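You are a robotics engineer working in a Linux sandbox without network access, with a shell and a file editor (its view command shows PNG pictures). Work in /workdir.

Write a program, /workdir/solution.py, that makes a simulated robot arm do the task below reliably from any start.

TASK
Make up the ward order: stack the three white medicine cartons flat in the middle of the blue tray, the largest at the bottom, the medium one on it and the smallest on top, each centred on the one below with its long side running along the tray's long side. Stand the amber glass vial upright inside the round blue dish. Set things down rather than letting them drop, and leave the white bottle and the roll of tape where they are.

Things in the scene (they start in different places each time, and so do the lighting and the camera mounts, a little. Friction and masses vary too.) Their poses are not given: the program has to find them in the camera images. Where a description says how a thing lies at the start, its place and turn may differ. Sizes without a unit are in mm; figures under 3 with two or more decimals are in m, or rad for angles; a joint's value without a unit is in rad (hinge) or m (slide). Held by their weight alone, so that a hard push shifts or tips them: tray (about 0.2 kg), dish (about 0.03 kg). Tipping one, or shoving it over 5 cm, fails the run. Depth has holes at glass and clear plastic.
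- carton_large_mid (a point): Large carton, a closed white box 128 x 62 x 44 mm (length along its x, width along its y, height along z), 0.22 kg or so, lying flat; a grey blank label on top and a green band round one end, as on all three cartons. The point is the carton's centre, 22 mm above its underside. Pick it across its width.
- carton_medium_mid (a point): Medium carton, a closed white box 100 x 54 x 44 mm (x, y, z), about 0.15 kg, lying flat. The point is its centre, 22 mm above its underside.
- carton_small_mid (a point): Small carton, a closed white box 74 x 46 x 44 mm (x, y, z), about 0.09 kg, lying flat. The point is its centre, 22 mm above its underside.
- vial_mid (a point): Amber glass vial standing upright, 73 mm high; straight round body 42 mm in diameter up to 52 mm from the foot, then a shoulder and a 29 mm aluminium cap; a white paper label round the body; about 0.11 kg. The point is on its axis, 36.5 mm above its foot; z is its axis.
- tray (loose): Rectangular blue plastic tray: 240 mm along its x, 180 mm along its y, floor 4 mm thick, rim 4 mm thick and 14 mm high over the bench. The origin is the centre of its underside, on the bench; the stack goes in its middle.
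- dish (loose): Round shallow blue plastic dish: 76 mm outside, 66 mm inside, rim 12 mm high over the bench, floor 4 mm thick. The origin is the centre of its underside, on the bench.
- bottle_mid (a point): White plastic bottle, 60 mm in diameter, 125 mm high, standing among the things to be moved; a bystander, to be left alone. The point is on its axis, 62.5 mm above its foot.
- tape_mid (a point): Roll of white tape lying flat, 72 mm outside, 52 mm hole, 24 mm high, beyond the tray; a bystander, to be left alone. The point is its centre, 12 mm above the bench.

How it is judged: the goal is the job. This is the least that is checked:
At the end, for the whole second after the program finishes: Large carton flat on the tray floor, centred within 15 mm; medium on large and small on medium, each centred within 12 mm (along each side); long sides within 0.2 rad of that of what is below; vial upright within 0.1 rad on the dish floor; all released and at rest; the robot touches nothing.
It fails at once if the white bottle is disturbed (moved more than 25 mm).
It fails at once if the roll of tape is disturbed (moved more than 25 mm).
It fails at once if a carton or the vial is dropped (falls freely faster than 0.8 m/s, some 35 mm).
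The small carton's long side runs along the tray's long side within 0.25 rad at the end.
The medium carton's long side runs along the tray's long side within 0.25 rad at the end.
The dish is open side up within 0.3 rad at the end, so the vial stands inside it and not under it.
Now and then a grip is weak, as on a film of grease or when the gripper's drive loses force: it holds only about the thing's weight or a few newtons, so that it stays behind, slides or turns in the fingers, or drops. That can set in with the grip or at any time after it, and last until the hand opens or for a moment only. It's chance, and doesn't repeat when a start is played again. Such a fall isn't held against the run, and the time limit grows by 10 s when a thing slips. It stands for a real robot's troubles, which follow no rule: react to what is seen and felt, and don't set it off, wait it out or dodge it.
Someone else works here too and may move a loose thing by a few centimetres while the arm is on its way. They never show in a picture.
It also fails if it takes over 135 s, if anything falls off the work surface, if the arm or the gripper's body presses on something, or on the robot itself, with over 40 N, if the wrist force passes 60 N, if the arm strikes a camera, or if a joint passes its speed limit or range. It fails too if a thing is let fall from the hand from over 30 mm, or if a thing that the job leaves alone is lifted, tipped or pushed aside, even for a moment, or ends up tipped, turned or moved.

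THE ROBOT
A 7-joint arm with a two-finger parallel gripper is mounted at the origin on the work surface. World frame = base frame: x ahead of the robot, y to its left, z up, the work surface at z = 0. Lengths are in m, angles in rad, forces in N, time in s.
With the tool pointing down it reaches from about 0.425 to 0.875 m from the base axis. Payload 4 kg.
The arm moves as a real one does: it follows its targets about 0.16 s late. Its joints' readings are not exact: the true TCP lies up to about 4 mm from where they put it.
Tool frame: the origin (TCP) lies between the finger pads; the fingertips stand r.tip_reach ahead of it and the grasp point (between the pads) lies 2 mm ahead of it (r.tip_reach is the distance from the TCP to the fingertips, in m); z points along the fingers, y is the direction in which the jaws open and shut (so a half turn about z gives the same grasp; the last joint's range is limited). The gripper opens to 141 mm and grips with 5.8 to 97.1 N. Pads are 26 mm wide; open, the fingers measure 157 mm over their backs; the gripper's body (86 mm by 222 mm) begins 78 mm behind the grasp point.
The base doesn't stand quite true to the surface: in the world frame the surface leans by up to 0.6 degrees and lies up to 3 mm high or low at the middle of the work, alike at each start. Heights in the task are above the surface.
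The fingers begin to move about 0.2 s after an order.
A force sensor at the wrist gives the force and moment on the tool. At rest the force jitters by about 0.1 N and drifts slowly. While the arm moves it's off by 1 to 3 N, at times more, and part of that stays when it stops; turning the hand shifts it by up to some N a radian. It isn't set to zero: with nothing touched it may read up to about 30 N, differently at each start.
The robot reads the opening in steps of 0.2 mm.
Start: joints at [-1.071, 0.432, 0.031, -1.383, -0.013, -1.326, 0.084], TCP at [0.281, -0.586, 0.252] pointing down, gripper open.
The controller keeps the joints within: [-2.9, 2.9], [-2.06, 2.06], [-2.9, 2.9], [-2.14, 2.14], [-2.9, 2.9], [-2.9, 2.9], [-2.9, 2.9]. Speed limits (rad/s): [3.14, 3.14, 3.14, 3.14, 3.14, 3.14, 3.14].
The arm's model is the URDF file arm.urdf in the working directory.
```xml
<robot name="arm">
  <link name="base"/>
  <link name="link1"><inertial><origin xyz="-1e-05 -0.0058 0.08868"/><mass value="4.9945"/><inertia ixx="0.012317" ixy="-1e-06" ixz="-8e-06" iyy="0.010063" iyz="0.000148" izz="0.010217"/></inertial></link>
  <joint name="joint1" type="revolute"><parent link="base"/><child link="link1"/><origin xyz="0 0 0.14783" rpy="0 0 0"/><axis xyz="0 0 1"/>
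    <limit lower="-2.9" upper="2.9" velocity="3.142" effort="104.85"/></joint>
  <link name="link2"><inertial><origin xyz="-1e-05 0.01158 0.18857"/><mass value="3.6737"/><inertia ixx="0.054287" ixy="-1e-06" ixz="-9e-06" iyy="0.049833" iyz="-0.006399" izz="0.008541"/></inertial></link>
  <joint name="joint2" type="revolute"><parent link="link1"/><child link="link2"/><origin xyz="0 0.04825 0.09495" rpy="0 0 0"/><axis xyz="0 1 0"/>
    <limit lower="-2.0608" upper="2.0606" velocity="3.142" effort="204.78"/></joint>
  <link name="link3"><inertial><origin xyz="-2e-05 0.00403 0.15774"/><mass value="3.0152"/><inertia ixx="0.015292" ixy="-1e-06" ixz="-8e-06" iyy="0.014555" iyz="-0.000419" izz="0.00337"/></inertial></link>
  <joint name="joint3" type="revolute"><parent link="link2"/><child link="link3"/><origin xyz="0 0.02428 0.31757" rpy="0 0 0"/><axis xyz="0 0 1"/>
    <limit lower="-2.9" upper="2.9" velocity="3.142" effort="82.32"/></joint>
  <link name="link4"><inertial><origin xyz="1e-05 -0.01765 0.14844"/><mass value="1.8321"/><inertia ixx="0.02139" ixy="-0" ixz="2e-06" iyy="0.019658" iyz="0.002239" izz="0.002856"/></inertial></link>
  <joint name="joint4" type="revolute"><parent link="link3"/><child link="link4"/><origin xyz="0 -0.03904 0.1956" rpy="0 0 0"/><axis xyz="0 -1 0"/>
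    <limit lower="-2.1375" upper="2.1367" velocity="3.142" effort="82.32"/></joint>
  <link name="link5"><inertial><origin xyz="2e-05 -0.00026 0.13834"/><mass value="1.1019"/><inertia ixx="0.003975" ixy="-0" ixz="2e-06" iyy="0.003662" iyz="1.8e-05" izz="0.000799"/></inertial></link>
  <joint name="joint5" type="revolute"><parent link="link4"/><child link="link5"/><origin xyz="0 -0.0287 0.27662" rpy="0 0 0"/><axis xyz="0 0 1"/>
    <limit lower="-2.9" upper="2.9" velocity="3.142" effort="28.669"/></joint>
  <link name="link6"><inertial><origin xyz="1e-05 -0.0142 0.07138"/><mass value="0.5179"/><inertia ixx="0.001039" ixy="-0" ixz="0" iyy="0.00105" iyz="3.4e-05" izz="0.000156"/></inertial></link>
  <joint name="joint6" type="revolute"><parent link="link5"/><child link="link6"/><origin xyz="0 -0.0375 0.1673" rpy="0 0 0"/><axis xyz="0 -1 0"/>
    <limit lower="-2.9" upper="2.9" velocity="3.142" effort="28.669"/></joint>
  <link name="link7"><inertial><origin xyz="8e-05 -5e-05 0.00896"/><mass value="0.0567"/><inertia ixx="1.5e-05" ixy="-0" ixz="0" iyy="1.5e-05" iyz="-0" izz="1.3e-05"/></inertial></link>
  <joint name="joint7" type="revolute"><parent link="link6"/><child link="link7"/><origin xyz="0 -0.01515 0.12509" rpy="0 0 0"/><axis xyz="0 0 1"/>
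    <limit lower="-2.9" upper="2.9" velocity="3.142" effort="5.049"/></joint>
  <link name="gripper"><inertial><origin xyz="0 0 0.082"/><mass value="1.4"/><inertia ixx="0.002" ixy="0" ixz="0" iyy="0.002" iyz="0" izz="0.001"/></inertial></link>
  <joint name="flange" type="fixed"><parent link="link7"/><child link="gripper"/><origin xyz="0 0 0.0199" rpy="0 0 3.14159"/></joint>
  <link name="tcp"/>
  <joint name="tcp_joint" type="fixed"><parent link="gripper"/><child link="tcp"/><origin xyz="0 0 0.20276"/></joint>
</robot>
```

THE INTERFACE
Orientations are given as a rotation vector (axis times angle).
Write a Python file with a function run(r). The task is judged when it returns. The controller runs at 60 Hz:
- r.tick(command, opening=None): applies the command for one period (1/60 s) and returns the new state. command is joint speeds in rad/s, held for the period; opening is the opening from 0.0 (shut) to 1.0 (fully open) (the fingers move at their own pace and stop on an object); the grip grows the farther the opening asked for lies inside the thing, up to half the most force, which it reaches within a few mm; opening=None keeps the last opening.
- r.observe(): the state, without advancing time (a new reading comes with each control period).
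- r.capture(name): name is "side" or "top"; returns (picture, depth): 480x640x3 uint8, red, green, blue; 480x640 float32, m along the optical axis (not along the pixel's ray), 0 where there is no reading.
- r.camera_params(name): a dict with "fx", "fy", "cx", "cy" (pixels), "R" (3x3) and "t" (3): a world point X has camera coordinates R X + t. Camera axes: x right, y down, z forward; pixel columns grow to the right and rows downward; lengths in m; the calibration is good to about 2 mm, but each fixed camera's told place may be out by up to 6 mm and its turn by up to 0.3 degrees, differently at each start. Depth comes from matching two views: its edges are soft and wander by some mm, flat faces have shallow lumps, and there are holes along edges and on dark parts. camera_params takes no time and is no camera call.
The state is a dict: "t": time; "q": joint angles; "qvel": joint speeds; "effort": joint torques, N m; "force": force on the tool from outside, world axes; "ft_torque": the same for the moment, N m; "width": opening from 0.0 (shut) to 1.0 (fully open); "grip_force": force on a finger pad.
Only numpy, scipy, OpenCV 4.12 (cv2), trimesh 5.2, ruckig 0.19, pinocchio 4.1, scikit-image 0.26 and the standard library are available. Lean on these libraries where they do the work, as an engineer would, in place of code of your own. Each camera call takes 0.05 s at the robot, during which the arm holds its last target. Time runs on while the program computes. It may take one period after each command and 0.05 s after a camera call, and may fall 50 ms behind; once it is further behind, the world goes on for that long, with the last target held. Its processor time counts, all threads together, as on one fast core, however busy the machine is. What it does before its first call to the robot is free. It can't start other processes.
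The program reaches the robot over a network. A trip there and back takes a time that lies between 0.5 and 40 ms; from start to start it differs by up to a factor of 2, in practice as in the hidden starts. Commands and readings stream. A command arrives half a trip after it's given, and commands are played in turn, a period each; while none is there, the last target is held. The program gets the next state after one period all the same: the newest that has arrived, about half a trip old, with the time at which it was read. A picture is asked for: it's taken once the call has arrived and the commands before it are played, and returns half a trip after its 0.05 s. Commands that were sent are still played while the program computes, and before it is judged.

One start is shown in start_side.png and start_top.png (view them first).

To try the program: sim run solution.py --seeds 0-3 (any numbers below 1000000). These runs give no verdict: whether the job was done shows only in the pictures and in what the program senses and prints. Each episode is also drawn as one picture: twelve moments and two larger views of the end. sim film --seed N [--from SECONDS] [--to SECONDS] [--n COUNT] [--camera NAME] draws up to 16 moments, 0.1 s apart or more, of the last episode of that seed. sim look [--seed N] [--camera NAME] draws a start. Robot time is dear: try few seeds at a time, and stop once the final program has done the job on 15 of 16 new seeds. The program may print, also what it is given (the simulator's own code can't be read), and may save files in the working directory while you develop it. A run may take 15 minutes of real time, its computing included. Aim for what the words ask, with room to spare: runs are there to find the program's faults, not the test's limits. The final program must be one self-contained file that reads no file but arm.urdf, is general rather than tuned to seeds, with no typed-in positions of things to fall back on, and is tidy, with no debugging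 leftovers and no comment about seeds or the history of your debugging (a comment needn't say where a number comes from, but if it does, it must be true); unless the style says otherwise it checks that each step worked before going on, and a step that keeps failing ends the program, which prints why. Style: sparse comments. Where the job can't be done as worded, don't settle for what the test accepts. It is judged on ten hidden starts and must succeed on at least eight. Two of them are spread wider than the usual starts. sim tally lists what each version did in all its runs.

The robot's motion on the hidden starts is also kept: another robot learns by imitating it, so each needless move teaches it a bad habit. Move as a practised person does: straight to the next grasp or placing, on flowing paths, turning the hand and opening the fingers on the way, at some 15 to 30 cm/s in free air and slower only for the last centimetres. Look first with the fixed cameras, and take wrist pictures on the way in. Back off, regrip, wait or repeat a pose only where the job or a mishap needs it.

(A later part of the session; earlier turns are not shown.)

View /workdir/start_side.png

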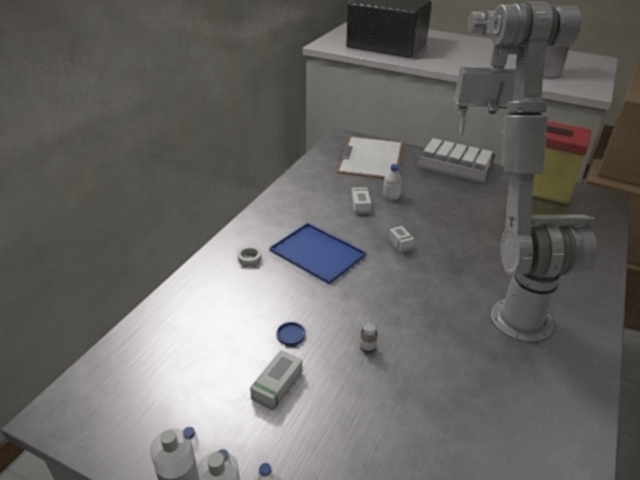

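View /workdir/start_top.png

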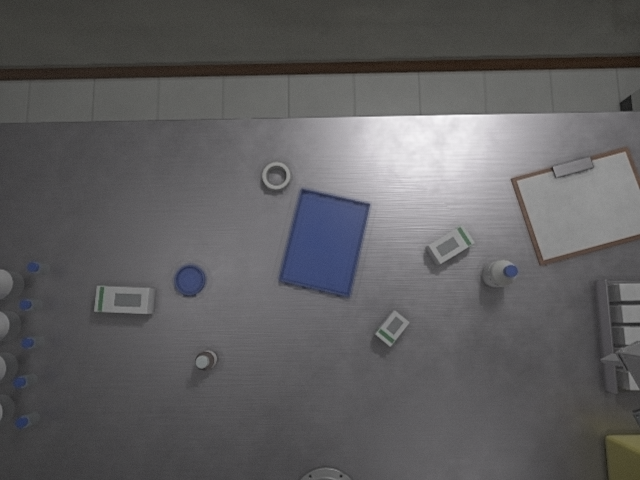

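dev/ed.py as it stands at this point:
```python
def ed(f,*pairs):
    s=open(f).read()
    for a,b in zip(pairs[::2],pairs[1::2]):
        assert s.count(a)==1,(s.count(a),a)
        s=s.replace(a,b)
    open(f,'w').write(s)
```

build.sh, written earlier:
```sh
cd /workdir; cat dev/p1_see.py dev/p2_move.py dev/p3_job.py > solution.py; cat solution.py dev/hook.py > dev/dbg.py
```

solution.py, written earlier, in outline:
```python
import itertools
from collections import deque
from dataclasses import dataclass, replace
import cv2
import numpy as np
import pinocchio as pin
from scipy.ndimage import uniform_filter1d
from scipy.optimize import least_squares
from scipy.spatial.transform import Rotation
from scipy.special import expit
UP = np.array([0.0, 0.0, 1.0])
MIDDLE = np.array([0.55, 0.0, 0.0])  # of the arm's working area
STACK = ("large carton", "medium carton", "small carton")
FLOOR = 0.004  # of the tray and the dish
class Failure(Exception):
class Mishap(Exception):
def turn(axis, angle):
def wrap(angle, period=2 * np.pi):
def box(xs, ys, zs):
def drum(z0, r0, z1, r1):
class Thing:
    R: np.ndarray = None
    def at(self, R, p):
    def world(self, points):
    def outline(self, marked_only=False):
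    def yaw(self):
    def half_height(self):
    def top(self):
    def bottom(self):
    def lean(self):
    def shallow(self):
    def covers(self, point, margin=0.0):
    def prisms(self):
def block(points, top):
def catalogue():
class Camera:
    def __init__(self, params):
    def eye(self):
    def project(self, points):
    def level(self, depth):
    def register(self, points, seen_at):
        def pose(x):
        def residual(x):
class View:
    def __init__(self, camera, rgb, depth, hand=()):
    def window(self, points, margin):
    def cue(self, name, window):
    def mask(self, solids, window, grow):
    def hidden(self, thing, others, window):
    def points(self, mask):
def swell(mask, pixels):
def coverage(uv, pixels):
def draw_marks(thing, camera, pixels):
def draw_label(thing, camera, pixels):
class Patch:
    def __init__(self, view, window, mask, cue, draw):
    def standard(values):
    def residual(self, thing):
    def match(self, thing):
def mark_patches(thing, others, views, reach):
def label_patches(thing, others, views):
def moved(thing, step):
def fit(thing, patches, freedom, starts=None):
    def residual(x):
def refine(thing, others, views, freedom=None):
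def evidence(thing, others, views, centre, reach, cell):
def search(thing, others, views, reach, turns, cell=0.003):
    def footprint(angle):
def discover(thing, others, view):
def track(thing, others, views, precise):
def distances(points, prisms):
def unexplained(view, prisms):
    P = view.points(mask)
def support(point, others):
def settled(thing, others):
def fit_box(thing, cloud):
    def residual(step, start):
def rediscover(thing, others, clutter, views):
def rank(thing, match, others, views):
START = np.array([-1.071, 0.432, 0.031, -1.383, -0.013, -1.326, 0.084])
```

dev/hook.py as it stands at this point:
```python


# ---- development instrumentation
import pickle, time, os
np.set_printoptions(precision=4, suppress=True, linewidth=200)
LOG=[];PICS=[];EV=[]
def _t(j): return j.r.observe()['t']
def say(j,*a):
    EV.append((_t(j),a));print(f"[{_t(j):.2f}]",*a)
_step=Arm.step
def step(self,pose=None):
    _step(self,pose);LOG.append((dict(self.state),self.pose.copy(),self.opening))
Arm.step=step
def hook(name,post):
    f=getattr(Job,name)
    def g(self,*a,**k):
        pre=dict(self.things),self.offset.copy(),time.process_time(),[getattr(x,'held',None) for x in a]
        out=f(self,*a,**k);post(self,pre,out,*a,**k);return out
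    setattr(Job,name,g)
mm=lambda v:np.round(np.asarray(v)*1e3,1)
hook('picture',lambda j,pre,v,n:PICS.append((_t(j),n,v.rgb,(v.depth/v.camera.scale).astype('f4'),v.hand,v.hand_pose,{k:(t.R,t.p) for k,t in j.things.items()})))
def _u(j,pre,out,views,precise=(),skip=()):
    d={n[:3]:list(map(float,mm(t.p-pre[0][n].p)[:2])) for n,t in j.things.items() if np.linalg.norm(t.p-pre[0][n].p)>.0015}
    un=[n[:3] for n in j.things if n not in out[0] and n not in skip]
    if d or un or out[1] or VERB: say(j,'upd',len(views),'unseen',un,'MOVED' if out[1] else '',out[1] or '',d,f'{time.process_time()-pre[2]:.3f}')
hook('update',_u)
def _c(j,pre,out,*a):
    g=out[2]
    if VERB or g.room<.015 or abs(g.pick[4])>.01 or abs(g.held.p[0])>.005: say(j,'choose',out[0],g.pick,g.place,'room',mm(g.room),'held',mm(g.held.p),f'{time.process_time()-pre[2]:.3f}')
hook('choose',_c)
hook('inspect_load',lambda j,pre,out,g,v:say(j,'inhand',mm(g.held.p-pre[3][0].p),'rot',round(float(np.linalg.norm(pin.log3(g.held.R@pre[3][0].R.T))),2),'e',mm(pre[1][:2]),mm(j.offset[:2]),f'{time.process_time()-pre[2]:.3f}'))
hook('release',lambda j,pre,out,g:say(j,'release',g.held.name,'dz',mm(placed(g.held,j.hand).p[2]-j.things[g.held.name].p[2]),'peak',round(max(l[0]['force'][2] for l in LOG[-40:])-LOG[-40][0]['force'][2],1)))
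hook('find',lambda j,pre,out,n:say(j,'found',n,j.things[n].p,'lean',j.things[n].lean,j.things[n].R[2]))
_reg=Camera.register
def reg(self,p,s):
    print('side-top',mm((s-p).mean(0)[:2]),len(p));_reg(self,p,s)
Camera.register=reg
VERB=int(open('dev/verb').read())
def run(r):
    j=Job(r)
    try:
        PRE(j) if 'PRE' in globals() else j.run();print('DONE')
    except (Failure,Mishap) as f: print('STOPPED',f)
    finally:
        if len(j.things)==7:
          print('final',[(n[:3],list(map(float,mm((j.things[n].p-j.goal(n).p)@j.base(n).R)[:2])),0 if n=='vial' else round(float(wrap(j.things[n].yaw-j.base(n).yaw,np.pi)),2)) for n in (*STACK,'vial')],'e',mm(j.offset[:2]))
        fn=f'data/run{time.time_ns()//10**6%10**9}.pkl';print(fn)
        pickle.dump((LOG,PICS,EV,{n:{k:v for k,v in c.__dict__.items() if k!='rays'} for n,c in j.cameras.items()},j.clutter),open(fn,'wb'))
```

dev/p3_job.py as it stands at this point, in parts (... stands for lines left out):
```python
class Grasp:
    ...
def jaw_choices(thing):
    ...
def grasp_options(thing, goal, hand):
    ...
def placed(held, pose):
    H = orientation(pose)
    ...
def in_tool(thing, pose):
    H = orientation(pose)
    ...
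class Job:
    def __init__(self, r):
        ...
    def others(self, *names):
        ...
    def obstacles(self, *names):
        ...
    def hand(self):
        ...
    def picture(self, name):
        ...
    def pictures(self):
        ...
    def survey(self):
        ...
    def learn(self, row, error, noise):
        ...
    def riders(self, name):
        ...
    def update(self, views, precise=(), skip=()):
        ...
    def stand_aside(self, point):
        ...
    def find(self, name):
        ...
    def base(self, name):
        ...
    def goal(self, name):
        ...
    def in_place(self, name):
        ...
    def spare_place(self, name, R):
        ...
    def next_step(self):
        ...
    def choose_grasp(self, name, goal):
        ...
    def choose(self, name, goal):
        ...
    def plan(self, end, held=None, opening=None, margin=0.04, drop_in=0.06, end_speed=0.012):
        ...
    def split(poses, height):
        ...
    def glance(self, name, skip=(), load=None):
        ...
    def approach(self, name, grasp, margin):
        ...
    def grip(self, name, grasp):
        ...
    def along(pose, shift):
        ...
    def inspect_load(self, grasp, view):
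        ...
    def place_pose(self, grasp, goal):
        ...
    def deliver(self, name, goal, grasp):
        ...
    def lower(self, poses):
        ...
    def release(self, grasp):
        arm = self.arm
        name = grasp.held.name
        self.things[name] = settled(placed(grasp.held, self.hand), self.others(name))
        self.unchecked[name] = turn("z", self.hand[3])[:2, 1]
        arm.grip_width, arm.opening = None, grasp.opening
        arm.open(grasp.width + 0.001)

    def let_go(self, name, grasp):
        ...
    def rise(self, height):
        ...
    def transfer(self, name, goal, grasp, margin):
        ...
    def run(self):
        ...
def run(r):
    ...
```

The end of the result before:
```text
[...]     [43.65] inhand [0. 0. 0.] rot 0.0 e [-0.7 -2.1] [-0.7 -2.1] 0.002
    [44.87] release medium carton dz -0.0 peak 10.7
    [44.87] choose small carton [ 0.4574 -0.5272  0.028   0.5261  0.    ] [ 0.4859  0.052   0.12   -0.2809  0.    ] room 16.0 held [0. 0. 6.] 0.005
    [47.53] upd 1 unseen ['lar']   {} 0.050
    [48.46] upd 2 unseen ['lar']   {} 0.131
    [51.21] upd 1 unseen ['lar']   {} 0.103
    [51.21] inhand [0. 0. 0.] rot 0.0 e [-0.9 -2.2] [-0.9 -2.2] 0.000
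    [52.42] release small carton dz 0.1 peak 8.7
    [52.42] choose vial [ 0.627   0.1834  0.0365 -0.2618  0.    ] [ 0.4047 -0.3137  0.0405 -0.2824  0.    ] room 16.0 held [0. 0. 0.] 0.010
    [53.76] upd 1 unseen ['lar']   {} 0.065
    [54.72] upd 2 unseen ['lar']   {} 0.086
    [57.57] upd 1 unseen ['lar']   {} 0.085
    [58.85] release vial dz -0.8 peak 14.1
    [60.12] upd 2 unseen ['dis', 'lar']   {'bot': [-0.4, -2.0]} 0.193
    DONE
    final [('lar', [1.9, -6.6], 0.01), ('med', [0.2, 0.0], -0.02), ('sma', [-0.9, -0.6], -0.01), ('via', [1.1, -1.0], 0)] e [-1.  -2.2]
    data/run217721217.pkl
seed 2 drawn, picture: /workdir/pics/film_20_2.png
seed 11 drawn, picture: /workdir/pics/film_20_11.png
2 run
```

```bash
cd /workdir/dev; rm ../data/run*; python3 - <<'E'
from ed import ed
ed('hook.py',"n,v.rgb,(v.depth/v.camera.scale).astype('f4'),","n,v.rgb[100:440,60:600],v.depth[100:440,60:600],",
"        pickle.dump((LOG,PICS,EV","        PICS[:]=[(a,n,cv2.imencode('.jpg',c,[1,97])[1],cv2.imencode('.png',(d*1000).astype('u2'))[1],*x) for a,n,c,d,*x in PICS]\n        pickle.dump((LOG,PICS,EV")
E
cat > timing.py <<'E'

def PRE(j):
    j.survey();arm=j.arm
    name,goal,g=j.choose(*j.next_step())
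    while not j.approach(name,g,.04): name,goal,g=j.choose(*j.next_step())
    j.grip(name,g)
    say(j,'z at grip',mm(arm.pose_at(arm.state['q'])[:3]-arm.pose[:3]))
    end=j.place_pose(g,goal());hi=end+(0,0,.04,0,0)
    arm.follow(j.plan(hi,g.held));
    def meas(tag):
        b=j.r.observe();v=j.picture('side');a=j.r.observe();t=placed(g.held,v.hand_pose);j.things[name]=t
        P=list(mark_patches(t,j.others(name),[v],9))
        s,m=fit(t,P,np.array([[.01,0,0,0,0,0],[0,0,.01,0,0,0]]),box((-1,0,1),(-1,0,1),[0])[:,:2])
        vel=(arm.pose_at(a['q'])-arm.pose_at(b['q']))[:3]/(a['t']-b['t'])
        print(tag,round(b['t'],3),round(a['t']-b['t'],3),'vel',mm(vel),'d',mm(s.p-t.p),round(m,2))
    arm.wait(.6);meas('rest')
    for d in((0,0,.12),(0,0,-.12),(.12,0,0),(-.12,0,0)):
        p=timed(np.linspace(arm.pose,arm.pose+(*d,0,0),60),.03);k=int(len(p)*.45)
        arm.follow(p[:k]);meas('move');arm.follow(p[k:]);arm.wait(.5);meas('rest')
    j.deliver(name,goal,g);j.release(g);j.rise(.15);j.stand_aside(j.hand);j.update(j.pictures())
E
sh build.sh; cat dbg.py timing.py > x.py; cd ..; wc -l solution.py; sim film --seed 2 --from 17.5 --to 25 --n 16; sim run dev/x.py --seeds 3,4
```

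```text
1272 solution.py
picture: /workdir/pics/part_0_2.png
seed 3: ran (19.89 s, 0.6 s of it while the program computed)
  peaks (forces smoothed over 0.04 s; joint_speed as a share of its limit): {'wrist_N': 12.57, 'joint_speed': 0.42}; upsets: ['carton_large was moved 25 mm at 1.3 s']
  printed:
    side-top [0.2 0. ] 5
    [0.63] choose large carton [ 0.4394 -0.3542  0.028  -2.0028  0.    ] [0.4483 0.0632 0.032  0.0472 0.    ] room 16.0 held [0. 0. 6.] 0.004
    [2.14] upd 1 unseen [] MOVED {'large carton'} {'lar': [-12.6, 20.7]} 0.077
    [2.14] choose large carton [ 0.4268 -0.3335  0.028  -2.0107  0.    ] [0.4483 0.0632 0.032  0.0472 0.    ] room 16.0 held [0. 0. 6.] 0.004
    [2.71] upd 1 unseen []   {} 0.031
    [3.53] upd 2 unseen ['med']   {} 0.021
    [3.73] z at grip [-1.4 -0.3 -0.2]
    rest 7.083 0.05 vel [-0.1  1.9 -0. ] d [-3.2  0.   4.9] 0.91
    move 7.567 0.05 vel [ 25.7   5.8 207.1] d [-3.4  0.   5.1] 0.92
    rest 8.667 0.05 vel [0.3 0.  0.9] d [-2.9  0.   3.8] 0.94
    move 9.15 0.05 vel [  -1.4    1.5 -207.7] d [-2.9  0.   3.7] 0.94
    rest 10.25 0.05 vel [ 0.1 -0.1 -0.5] d [-3.2  0.   5.1] 0.91
    move 10.733 0.05 vel [204.2  23.1  -0.2] d [-3.2  0.   4.8] 0.91
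    rest 11.833 0.05 vel [ 0.3 -0.2  0.5] d [-3.5  0.   3.9] 0.9
    move 12.317 0.05 vel [-205.6    1.5    3.7] d [-3.4  0.   3.8] 0.89
    rest 13.417 0.05 vel [1.4 0.3 0.5] d [-3.1  0.   4.8] 0.9
    [14.02] upd 1 unseen ['bot']   {} 0.012
    [14.02] inhand [-3.  0. -0.] rot 0.0 e [0. 0.] [ 1.7 -4.5] 0.009
    [15.12] release large carton dz 2.2 peak 16.1
    [18.48] upd 2 unseen []   {} 0.039
    DONE
    final [('lar', [0.2, 0.9], 0.01), ('med', [-0.6, 568.4], -1.07), ('sma', [785.4, -432.7], 1.3), ('via', [113.4, 99.5], 0)] e [ 1.3 -3.8]
    data/run217781377.pkl
seed 4: ran (19.83 s, 0.68 s of it while the program computed)
  peaks (forces smoothed over 0.04 s; joint_speed as a share of its limit): {'wrist_N': 9.91, 'joint_speed': 0.29}
  printed:
    numpy/_core/fromnumeric.py:3860: RuntimeWarning: Mean of empty slice.
      return _methods._mean(a, axis=axis, dtype=dtype,
    numpy/_core/_methods.py:144: RuntimeWarning: invalid value encountered in scalar divide
      ret = ret.dtype.type(ret / rcount)
    side-top [-0.1 12. ] 5
    [0.72] choose large carton [ 0.6399 -0.1789  0.028  -1.3314  0.    ] [ 0.4709  0.0704  0.032  -0.259   0.    ] room 16.0 held [0. 0. 6.] 0.004
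    [3.06] upd 1 unseen []   {} 0.025
    [3.88] upd 2 unseen []   {} 0.024
    [4.08] z at grip [-0.4 -1.7  0. ]
    rest 6.817 0.05 vel [-0.3  2.  -0.2] d [0. 0. 0.] nan
    move 7.3 0.05 vel [ 23.1   5.4 206.3] d [0. 0. 0.] nan
    rest 8.4 0.05 vel [ 0.3 -0.7  0.6] d [0. 0. 0.] nan
    move 8.883 0.05 vel [  -0.7    3.1 -207.6] d [0. 0. 0.] nan
    rest 9.983 0.05 vel [-0.7 -1.  -1. ] d [0. 0. 0.] nan
    move 10.467 0.05 vel [204.9  20.3  -0.1] d [0. 0. 0.] nan
    rest 11.567 0.05 vel [ 0.2 -0.3  0.1] d [0. 0. 0.] nan
    move 12.05 0.05 vel [-205.7    2.1    3.2] d [0. 0. 0.] nan
    rest 13.15 0.05 vel [-0.4  1.1  0.3] d [0. 0. 0.] nan
    [13.75] upd 1 unseen []   {} 0.020
    [13.75] inhand [0. 0. 0.] rot 0.0 e [0. 0.] [0. 0.] 0.001
    [14.98] release large carton dz -0.1 peak 13.8
    [18.38] upd 2 unseen []   {'lar': [-2.2, 1.8]} 0.045
    DONE
    final [('lar', [2.6, -1.2], 0.0), ('med', [12.4, -333.0], 0.44), ('sma', [-298.9, -439.1], -0.24), ('via', [-101.4, -778.9], 0)] e [0.3 1.1]
    data/run217780698.pkl
seed 3 drawn, picture: /workdir/pics/film_22_3.png
seed 4 drawn, picture: /workdir/pics/film_22_4.png
2 run
```

View /workdir/pics/part_0_2.png

```bash
cd /workdir; cat > dev/rp.py <<'E'
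import sys,pickle;sys.path.insert(0,'/workdir')
from solution import *
np.set_printoptions(precision=4,suppress=True,linewidth=200)
def replay(fn):
    L,P,EV,C,cl=pickle.load(open(fn,'rb'));cams={}
    for n,d in C.items():
        K=d['K'];c=Camera(dict(fx=K[0,0],fy=K[1,1],cx=K[0,2],cy=K[1,2],R=d['R'],t=d['t']));c.__dict__.update(d);cams[n]=c
    out=[];cat=catalogue()
    for t,n,j,d,hand,hp,W in P:
        rgb=np.zeros((480,640,3),'u1');dep=np.zeros((480,640),'f4')
        rgb[100:440,60:600]=cv2.imdecode(j,1);dep[100:440,60:600]=cv2.imdecode(d,-1)/1000/cams[n].scale
        v=View(cams[n],rgb,dep,hand);v.hand_pose=hp;v.t=t;v.name=n;v.W={k:cat[k].at(*x) for k,x in W.items()};out.append(v)
    return out,cl
def crop(v,p,thing=None,s=45,Z=5):
    uv=v.camera.project(np.array(p[:3])).astype(int);w=np.s_[uv[1]-s:uv[1]+s,uv[0]-s:uv[0]+s]
    im=cv2.resize(v.rgb[w],None,fx=Z,fy=Z,interpolation=cv2.INTER_CUBIC)
    if thing is not None:
        h=v.hidden(thing,[o for o in v.W.values() if o.name!=thing.name],w)
        cv2.drawContours(im,cv2.findContours(cv2.resize(h.astype('u1'),None,fx=Z,fy=Z,interpolation=0),cv2.RETR_LIST,1)[0],-1,(255,255,0),1)
        for pts,_ in thing.slices:
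            for a in (v.camera.project(thing.world(pts))-uv+s+.5)*Z-.5: cv2.circle(im,tuple(np.round(a).astype(int)),1,(255,0,0),-1)
    for pts in v.hand: cv2.polylines(im,[cv2.convexHull(((v.camera.project(pts)-uv+s+.5)*Z).astype('i4'))],True,(0,255,255))
    cv2.putText(im,f'{v.t:.2f}',(5,20),0,.6,(255,0,0),2)
    return im[...,::-1]
E
cd dev; python3 -c "
from rp import *
rows=[]
for f in('217781377','217780698'):
  V,_=replay(f'../data/run{f}.pkl');V=[v for v in V if v.name=='side']
  rows.append(np.hstack([crop(v,v.hand_pose,v.W['large carton']) for v in [V[-11],V[-10],V[-6],V[-2]]]))
cv2.imwrite('a.png',np.vstack(rows))"
```

View /workdir/dev/a.png

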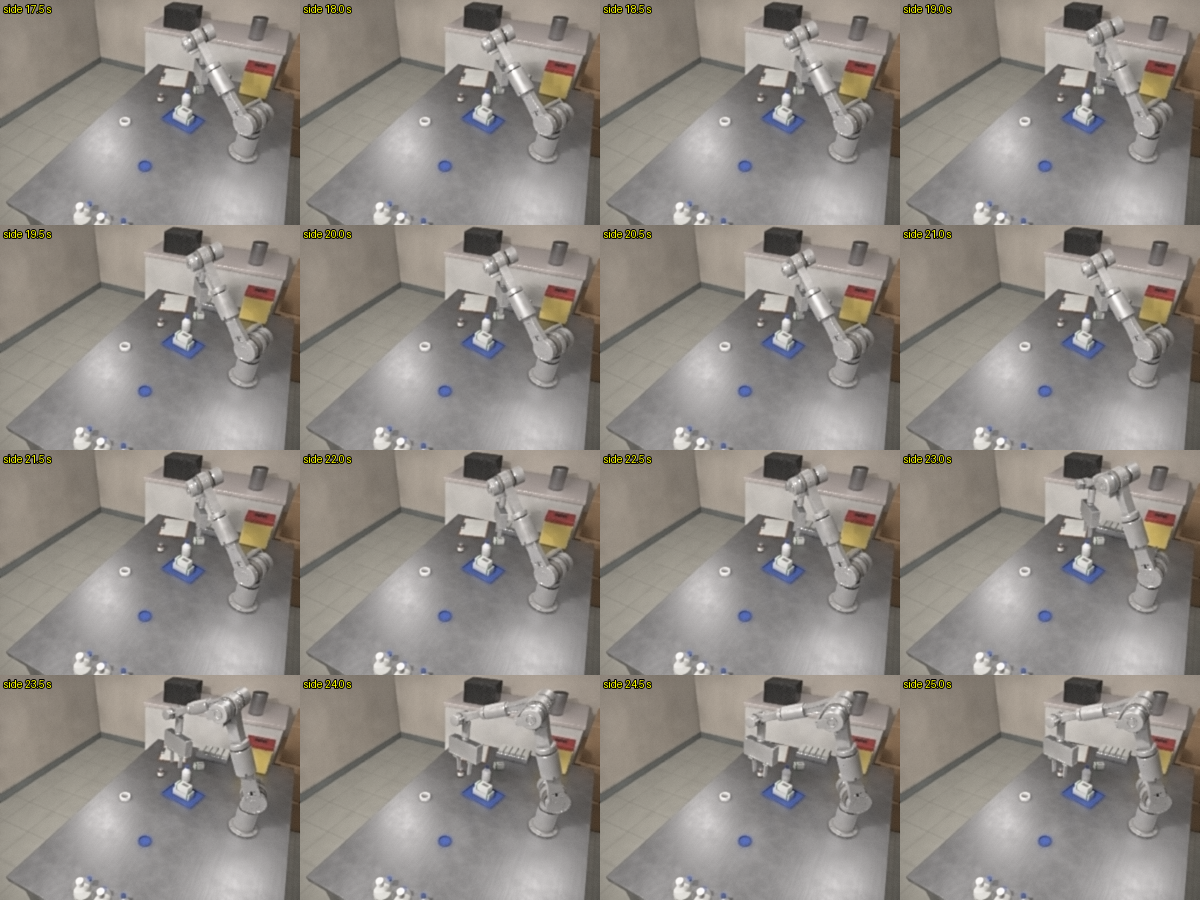

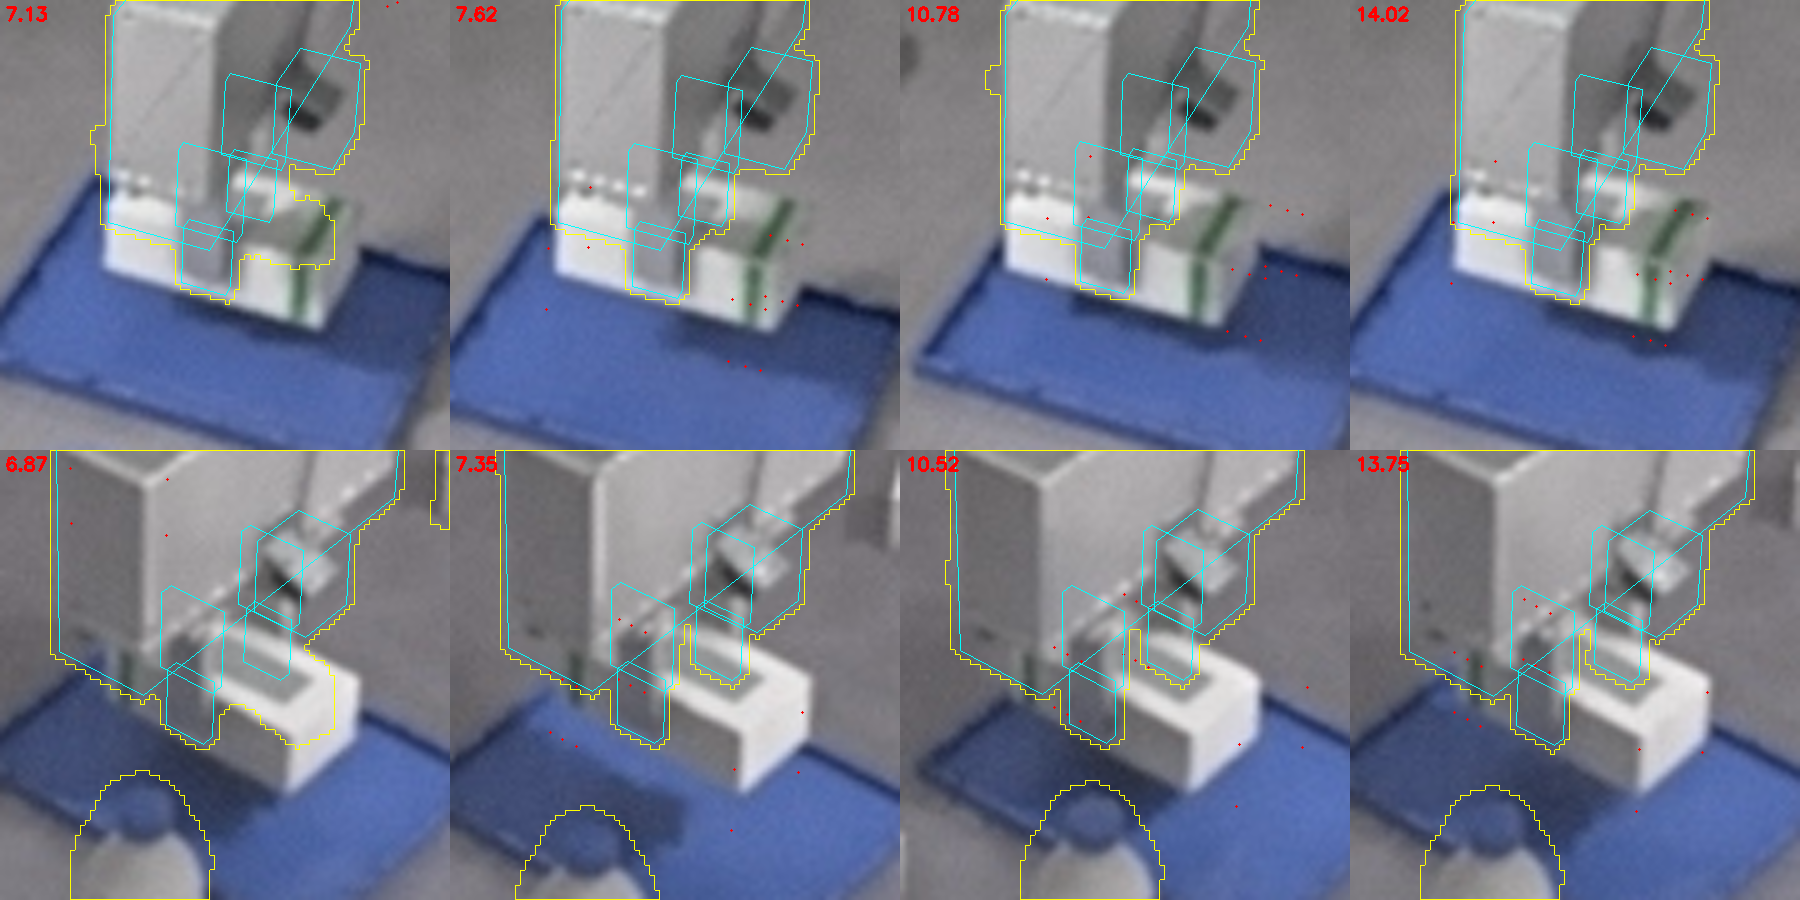

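```bash
cd /workdir/dev; python3 - <<'E'
from ed import ed
ed('p3_job.py',"        arm.grip_width, arm.opening = None, grasp.opening\n","        arm.grip_width, arm.opening = None, grasp.opening\n        arm.step()\n        self.pictures()\n")
E
echo 0 > verb; sh build.sh; cd ..; rm data/run*; sim run dev/dbg.py --seeds 11,5,7 | tee dev/out.txt; cd dev; python3 -c "
from rp import *
import glob
rows=[]
for f in sorted(glob.glob('../data/run*')):
  V,_=replay(f);V=[v for v in V if v.name=='top' and v.hand_pose[2]<.125][:6]
  for v in V: v.hand=[]
  rows.append(np.hstack([cv2.resize(crop(v,v.hand_pose[:3]+[0,0,.14],s=72,Z=3),(330,330)) for v in V]))
cv2.imwrite('a.png',np.vstack(rows))"
```

View /workdir/dev/a.png

```text
seed 11: ran (54.15 s, 1.74 s of it while the program computed)
  peaks (forces smoothed over 0.04 s; joint_speed as a share of its limit): {'wrist_N': 15.11, 'joint_speed': 0.59}
  printed:
    side-top [12.4  2.9] 5
    [0.65] choose large carton [0.392  0.3351 0.028  0.0081 0.    ] [ 0.4571  0.0533  0.032  -0.2791  0.    ] room 16.0 held [30. -0.  6.] 0.016
    [4.66] upd 1 unseen ['bot', 'med']   {} 0.021
    [7.71] upd 1 unseen ['med']   {} 0.014
    [7.71] inhand [ 2.5 -0.   0. ] rot 0.0 e [0. 0.] [-1.6 -6.1] 0.009
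    [8.93] release large carton dz 0.2 peak 17.0
    [10.62] upd 1 unseen []   {'lar': [0.1, 5.0]} 0.028
    [13.25] inhand [0. 0. 0.] rot 0.0 e [-0.4 -2.7] [-0.4 -2.7] 0.000
    [14.45] release medium carton dz 0.4 peak 8.2
    [17.15] upd 1 unseen ['lar'] MOVED {'medium carton'} {'med': [-7.7, 2.6]} 0.075
    [19.47] upd 1 unseen ['lar']   {} 0.025
    [20.33] upd 2 unseen ['lar']   {} 0.054
    [21.37] upd 1 unseen [] MOVED {'large carton'} {'lar': [2.5, 10.5]} 0.095
    [21.37] inhand [0. 0. 0.] rot 0.0 e [-0.4 -2.7] [-0.4 -2.7] 0.000
    [22.57] release medium carton dz 0.3 peak 11.7
    [23.34] upd 1 unseen ['lar']   {} 0.069
    [24.18] upd 2 unseen ['lar']   {} 0.066
    [25.89] upd 1 unseen [] MOVED {'large carton'} {'lar': [-1.9, -9.8]} 0.076
    [25.89] inhand [0. 0. 0.] rot 0.0 e [-0.6 -2.3] [-0.6 -2.3] 0.000
    [27.07] release medium carton dz 0.5 peak 7.9
    [27.88] upd 1 unseen []   {'med': [1.1, 1.3]} 0.135
    [30.35] inhand [0. 0. 0.] rot 0.0 e [-1.  -1.8] [-1.  -1.8] 0.000
    [31.57] release medium carton dz -0.0 peak 10.0
    [34.23] upd 1 unseen ['lar']   {'med': [1.1, -1.2]} 0.043
    [37.92] upd 1 unseen ['lar']   {} 0.169
    [37.92] inhand [0. 0. 0.] rot 0.0 e [-1.3 -1.8] [-1.3 -1.8] 0.002
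    [39.13] release small carton dz 0.3 peak 7.8
    [40.47] upd 1 unseen ['lar']   {} 0.093
    vial: it slipped out of the fingers
    [42.83] upd 2 unseen ['lar']   {} 0.068
    [42.83] found vial [0.6206 0.1751 0.0365] lean 0.0 [0. 0. 1.]
    [43.28] upd 1 unseen ['lar']   {} 0.054
    vial: it slipped out of the fingers
    [45.71] found vial [0.6154 0.1679 0.0365] lean 0.0 [0. 0. 1.]
    [46.16] upd 1 unseen ['lar']   {} 0.062
    [50.00] upd 1 unseen ['lar']   {} 0.077
    [51.30] release vial dz -0.8 peak 13.1
    [52.58] upd 2 unseen ['dis', 'lar']   {'bot': [-0.3, -2.0], 'via': [1.8, -1.6]} 0.124
    DONE
    final [('lar', [1.5, -5.7], 0.0), ('med', [-1.4, 0.0], -0.02), ('sma', [0.3, -0.2], -0.0), ('via', [1.8, -1.6], 0)] e [-1.  -1.8]
    data/run217960215.pkl
seed 5: ran (25.72 s, 1.0 s of it while the program computed)
  peaks (forces smoothed over 0.04 s; joint_speed as a share of its limit): {'wrist_N': 7.4, 'joint_speed': 0.48}
  printed:
    side-top [0.9 6.6] 4
    [2.42] upd 1 unseen ['sma']   {} 0.019
    [4.75] upd 1 unseen ['bot']   {} 0.018
    [4.75] inhand [0. 0. 0.] rot 0.0 e [0. 0.] [0. 0.] 0.000
    [5.95] release large carton dz 0.4 peak 11.0
    [7.40] upd 1 unseen ['lar']   {} 0.065
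    [9.86] upd 1 unseen ['bot']   {} 0.094
    [9.86] inhand [-0.9 -0.   0. ] rot 0.0 e [0.1 1. ] [-1.2  0.9] 0.008
    [11.07] release medium carton dz 0.3 peak 9.8
    [13.21] upd 1 unseen ['lar']   {'med': [1.1, -1.9]} 0.068
    [14.09] upd 2 unseen ['lar']   {} 0.087
    [16.31] upd 1 unseen ['bot', 'lar']   {} 0.073
    [16.31] inhand [0. 0. 0.] rot 0.0 e [-0.9  0.2] [-0.9  0.2] 0.001
    [17.57] release small carton dz -0.5 peak 6.6
    [19.72] upd 1 unseen ['lar']   {'sma': [0.8, -1.7]} 0.065
    [20.68] upd 2 unseen ['lar']   {} 0.080
    [21.76] upd 1 unseen ['lar']   {} 0.048
    [22.98] release vial dz 0.3 peak 9.2
    [24.24] upd 2 unseen ['lar']   {'dis': [-1.2, 1.5]} 0.123
    DONE
    final [('lar', [-0.8, -0.3], -0.01), ('med', [1.2, -1.1], 0.01), ('sma', [-1.5, 1.1], 0.0), ('via', [0.4, -1.2], 0)] e [-0.6 -0.4]
    data/run217887553.pkl
seed 7: ran (28.07 s, 0.66 s of it while the program computed)
  peaks (forces smoothed over 0.04 s; joint_speed as a share of its limit): {'wrist_N': 11.73, 'joint_speed': 0.34}
  printed:
    side-top [4.3 8.2] 4
    [5.63] upd 1 unseen ['sma']   {} 0.016
    [5.63] inhand [ 2.5 -0.   0. ] rot 0.0 e [0. 0.] [-0.4 -4.4] 0.011
    [6.83] release large carton dz 0.8 peak 14.6
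    [8.88] upd 1 unseen ['bot', 'sma', 'via']   {} 0.042
    [11.89] upd 1 unseen ['lar', 'sma']   {} 0.059
    [12.03] upd 2 unseen ['lar']   {} 0.069
    [12.03] inhand [0. 0. 0.] rot 0.0 e [-0.3 -4.2] [-0.3 -4.2] 0.001
    [13.28] release medium carton dz -0.5 peak 11.3
    [15.04] upd 1 unseen ['lar']   {} 0.058
    [15.86] upd 2 unseen ['lar']   {} 0.053
    [17.79] upd 1 unseen ['lar']   {} 0.024
    [17.79] inhand [ 0.3 -0.  -0. ] rot 0.0 e [-0.2 -3.7] [ 1.7 -4. ] 0.013
    [18.99] release small carton dz 0.4 peak 7.9
    [20.34] upd 1 unseen ['bot', 'lar']   {} 0.030
    [21.25] upd 2 unseen ['lar']   {} 0.019
    [24.18] upd 1 unseen ['lar']   {} 0.015
    [25.42] release vial dz -0.3 peak 9.4
    [26.65] upd 2 unseen ['dis', 'lar']   {} 0.077
    DONE
    final [('lar', [-0.9, -0.4], 0.01), ('med', [0.5, -1.7], -0.02), ('sma', [1.2, 0.1], 0.02), ('via', [0.4, 1.1], 0)] e [ 1.7 -4. ]
    data/run217889821.pkl
seed 5 drawn, picture: /workdir/pics/film_25_5.png
seed 7 drawn, picture: /workdir/pics/film_25_7.png
seed 11 drawn, picture: /workdir/pics/film_25_11.png
3 run
```

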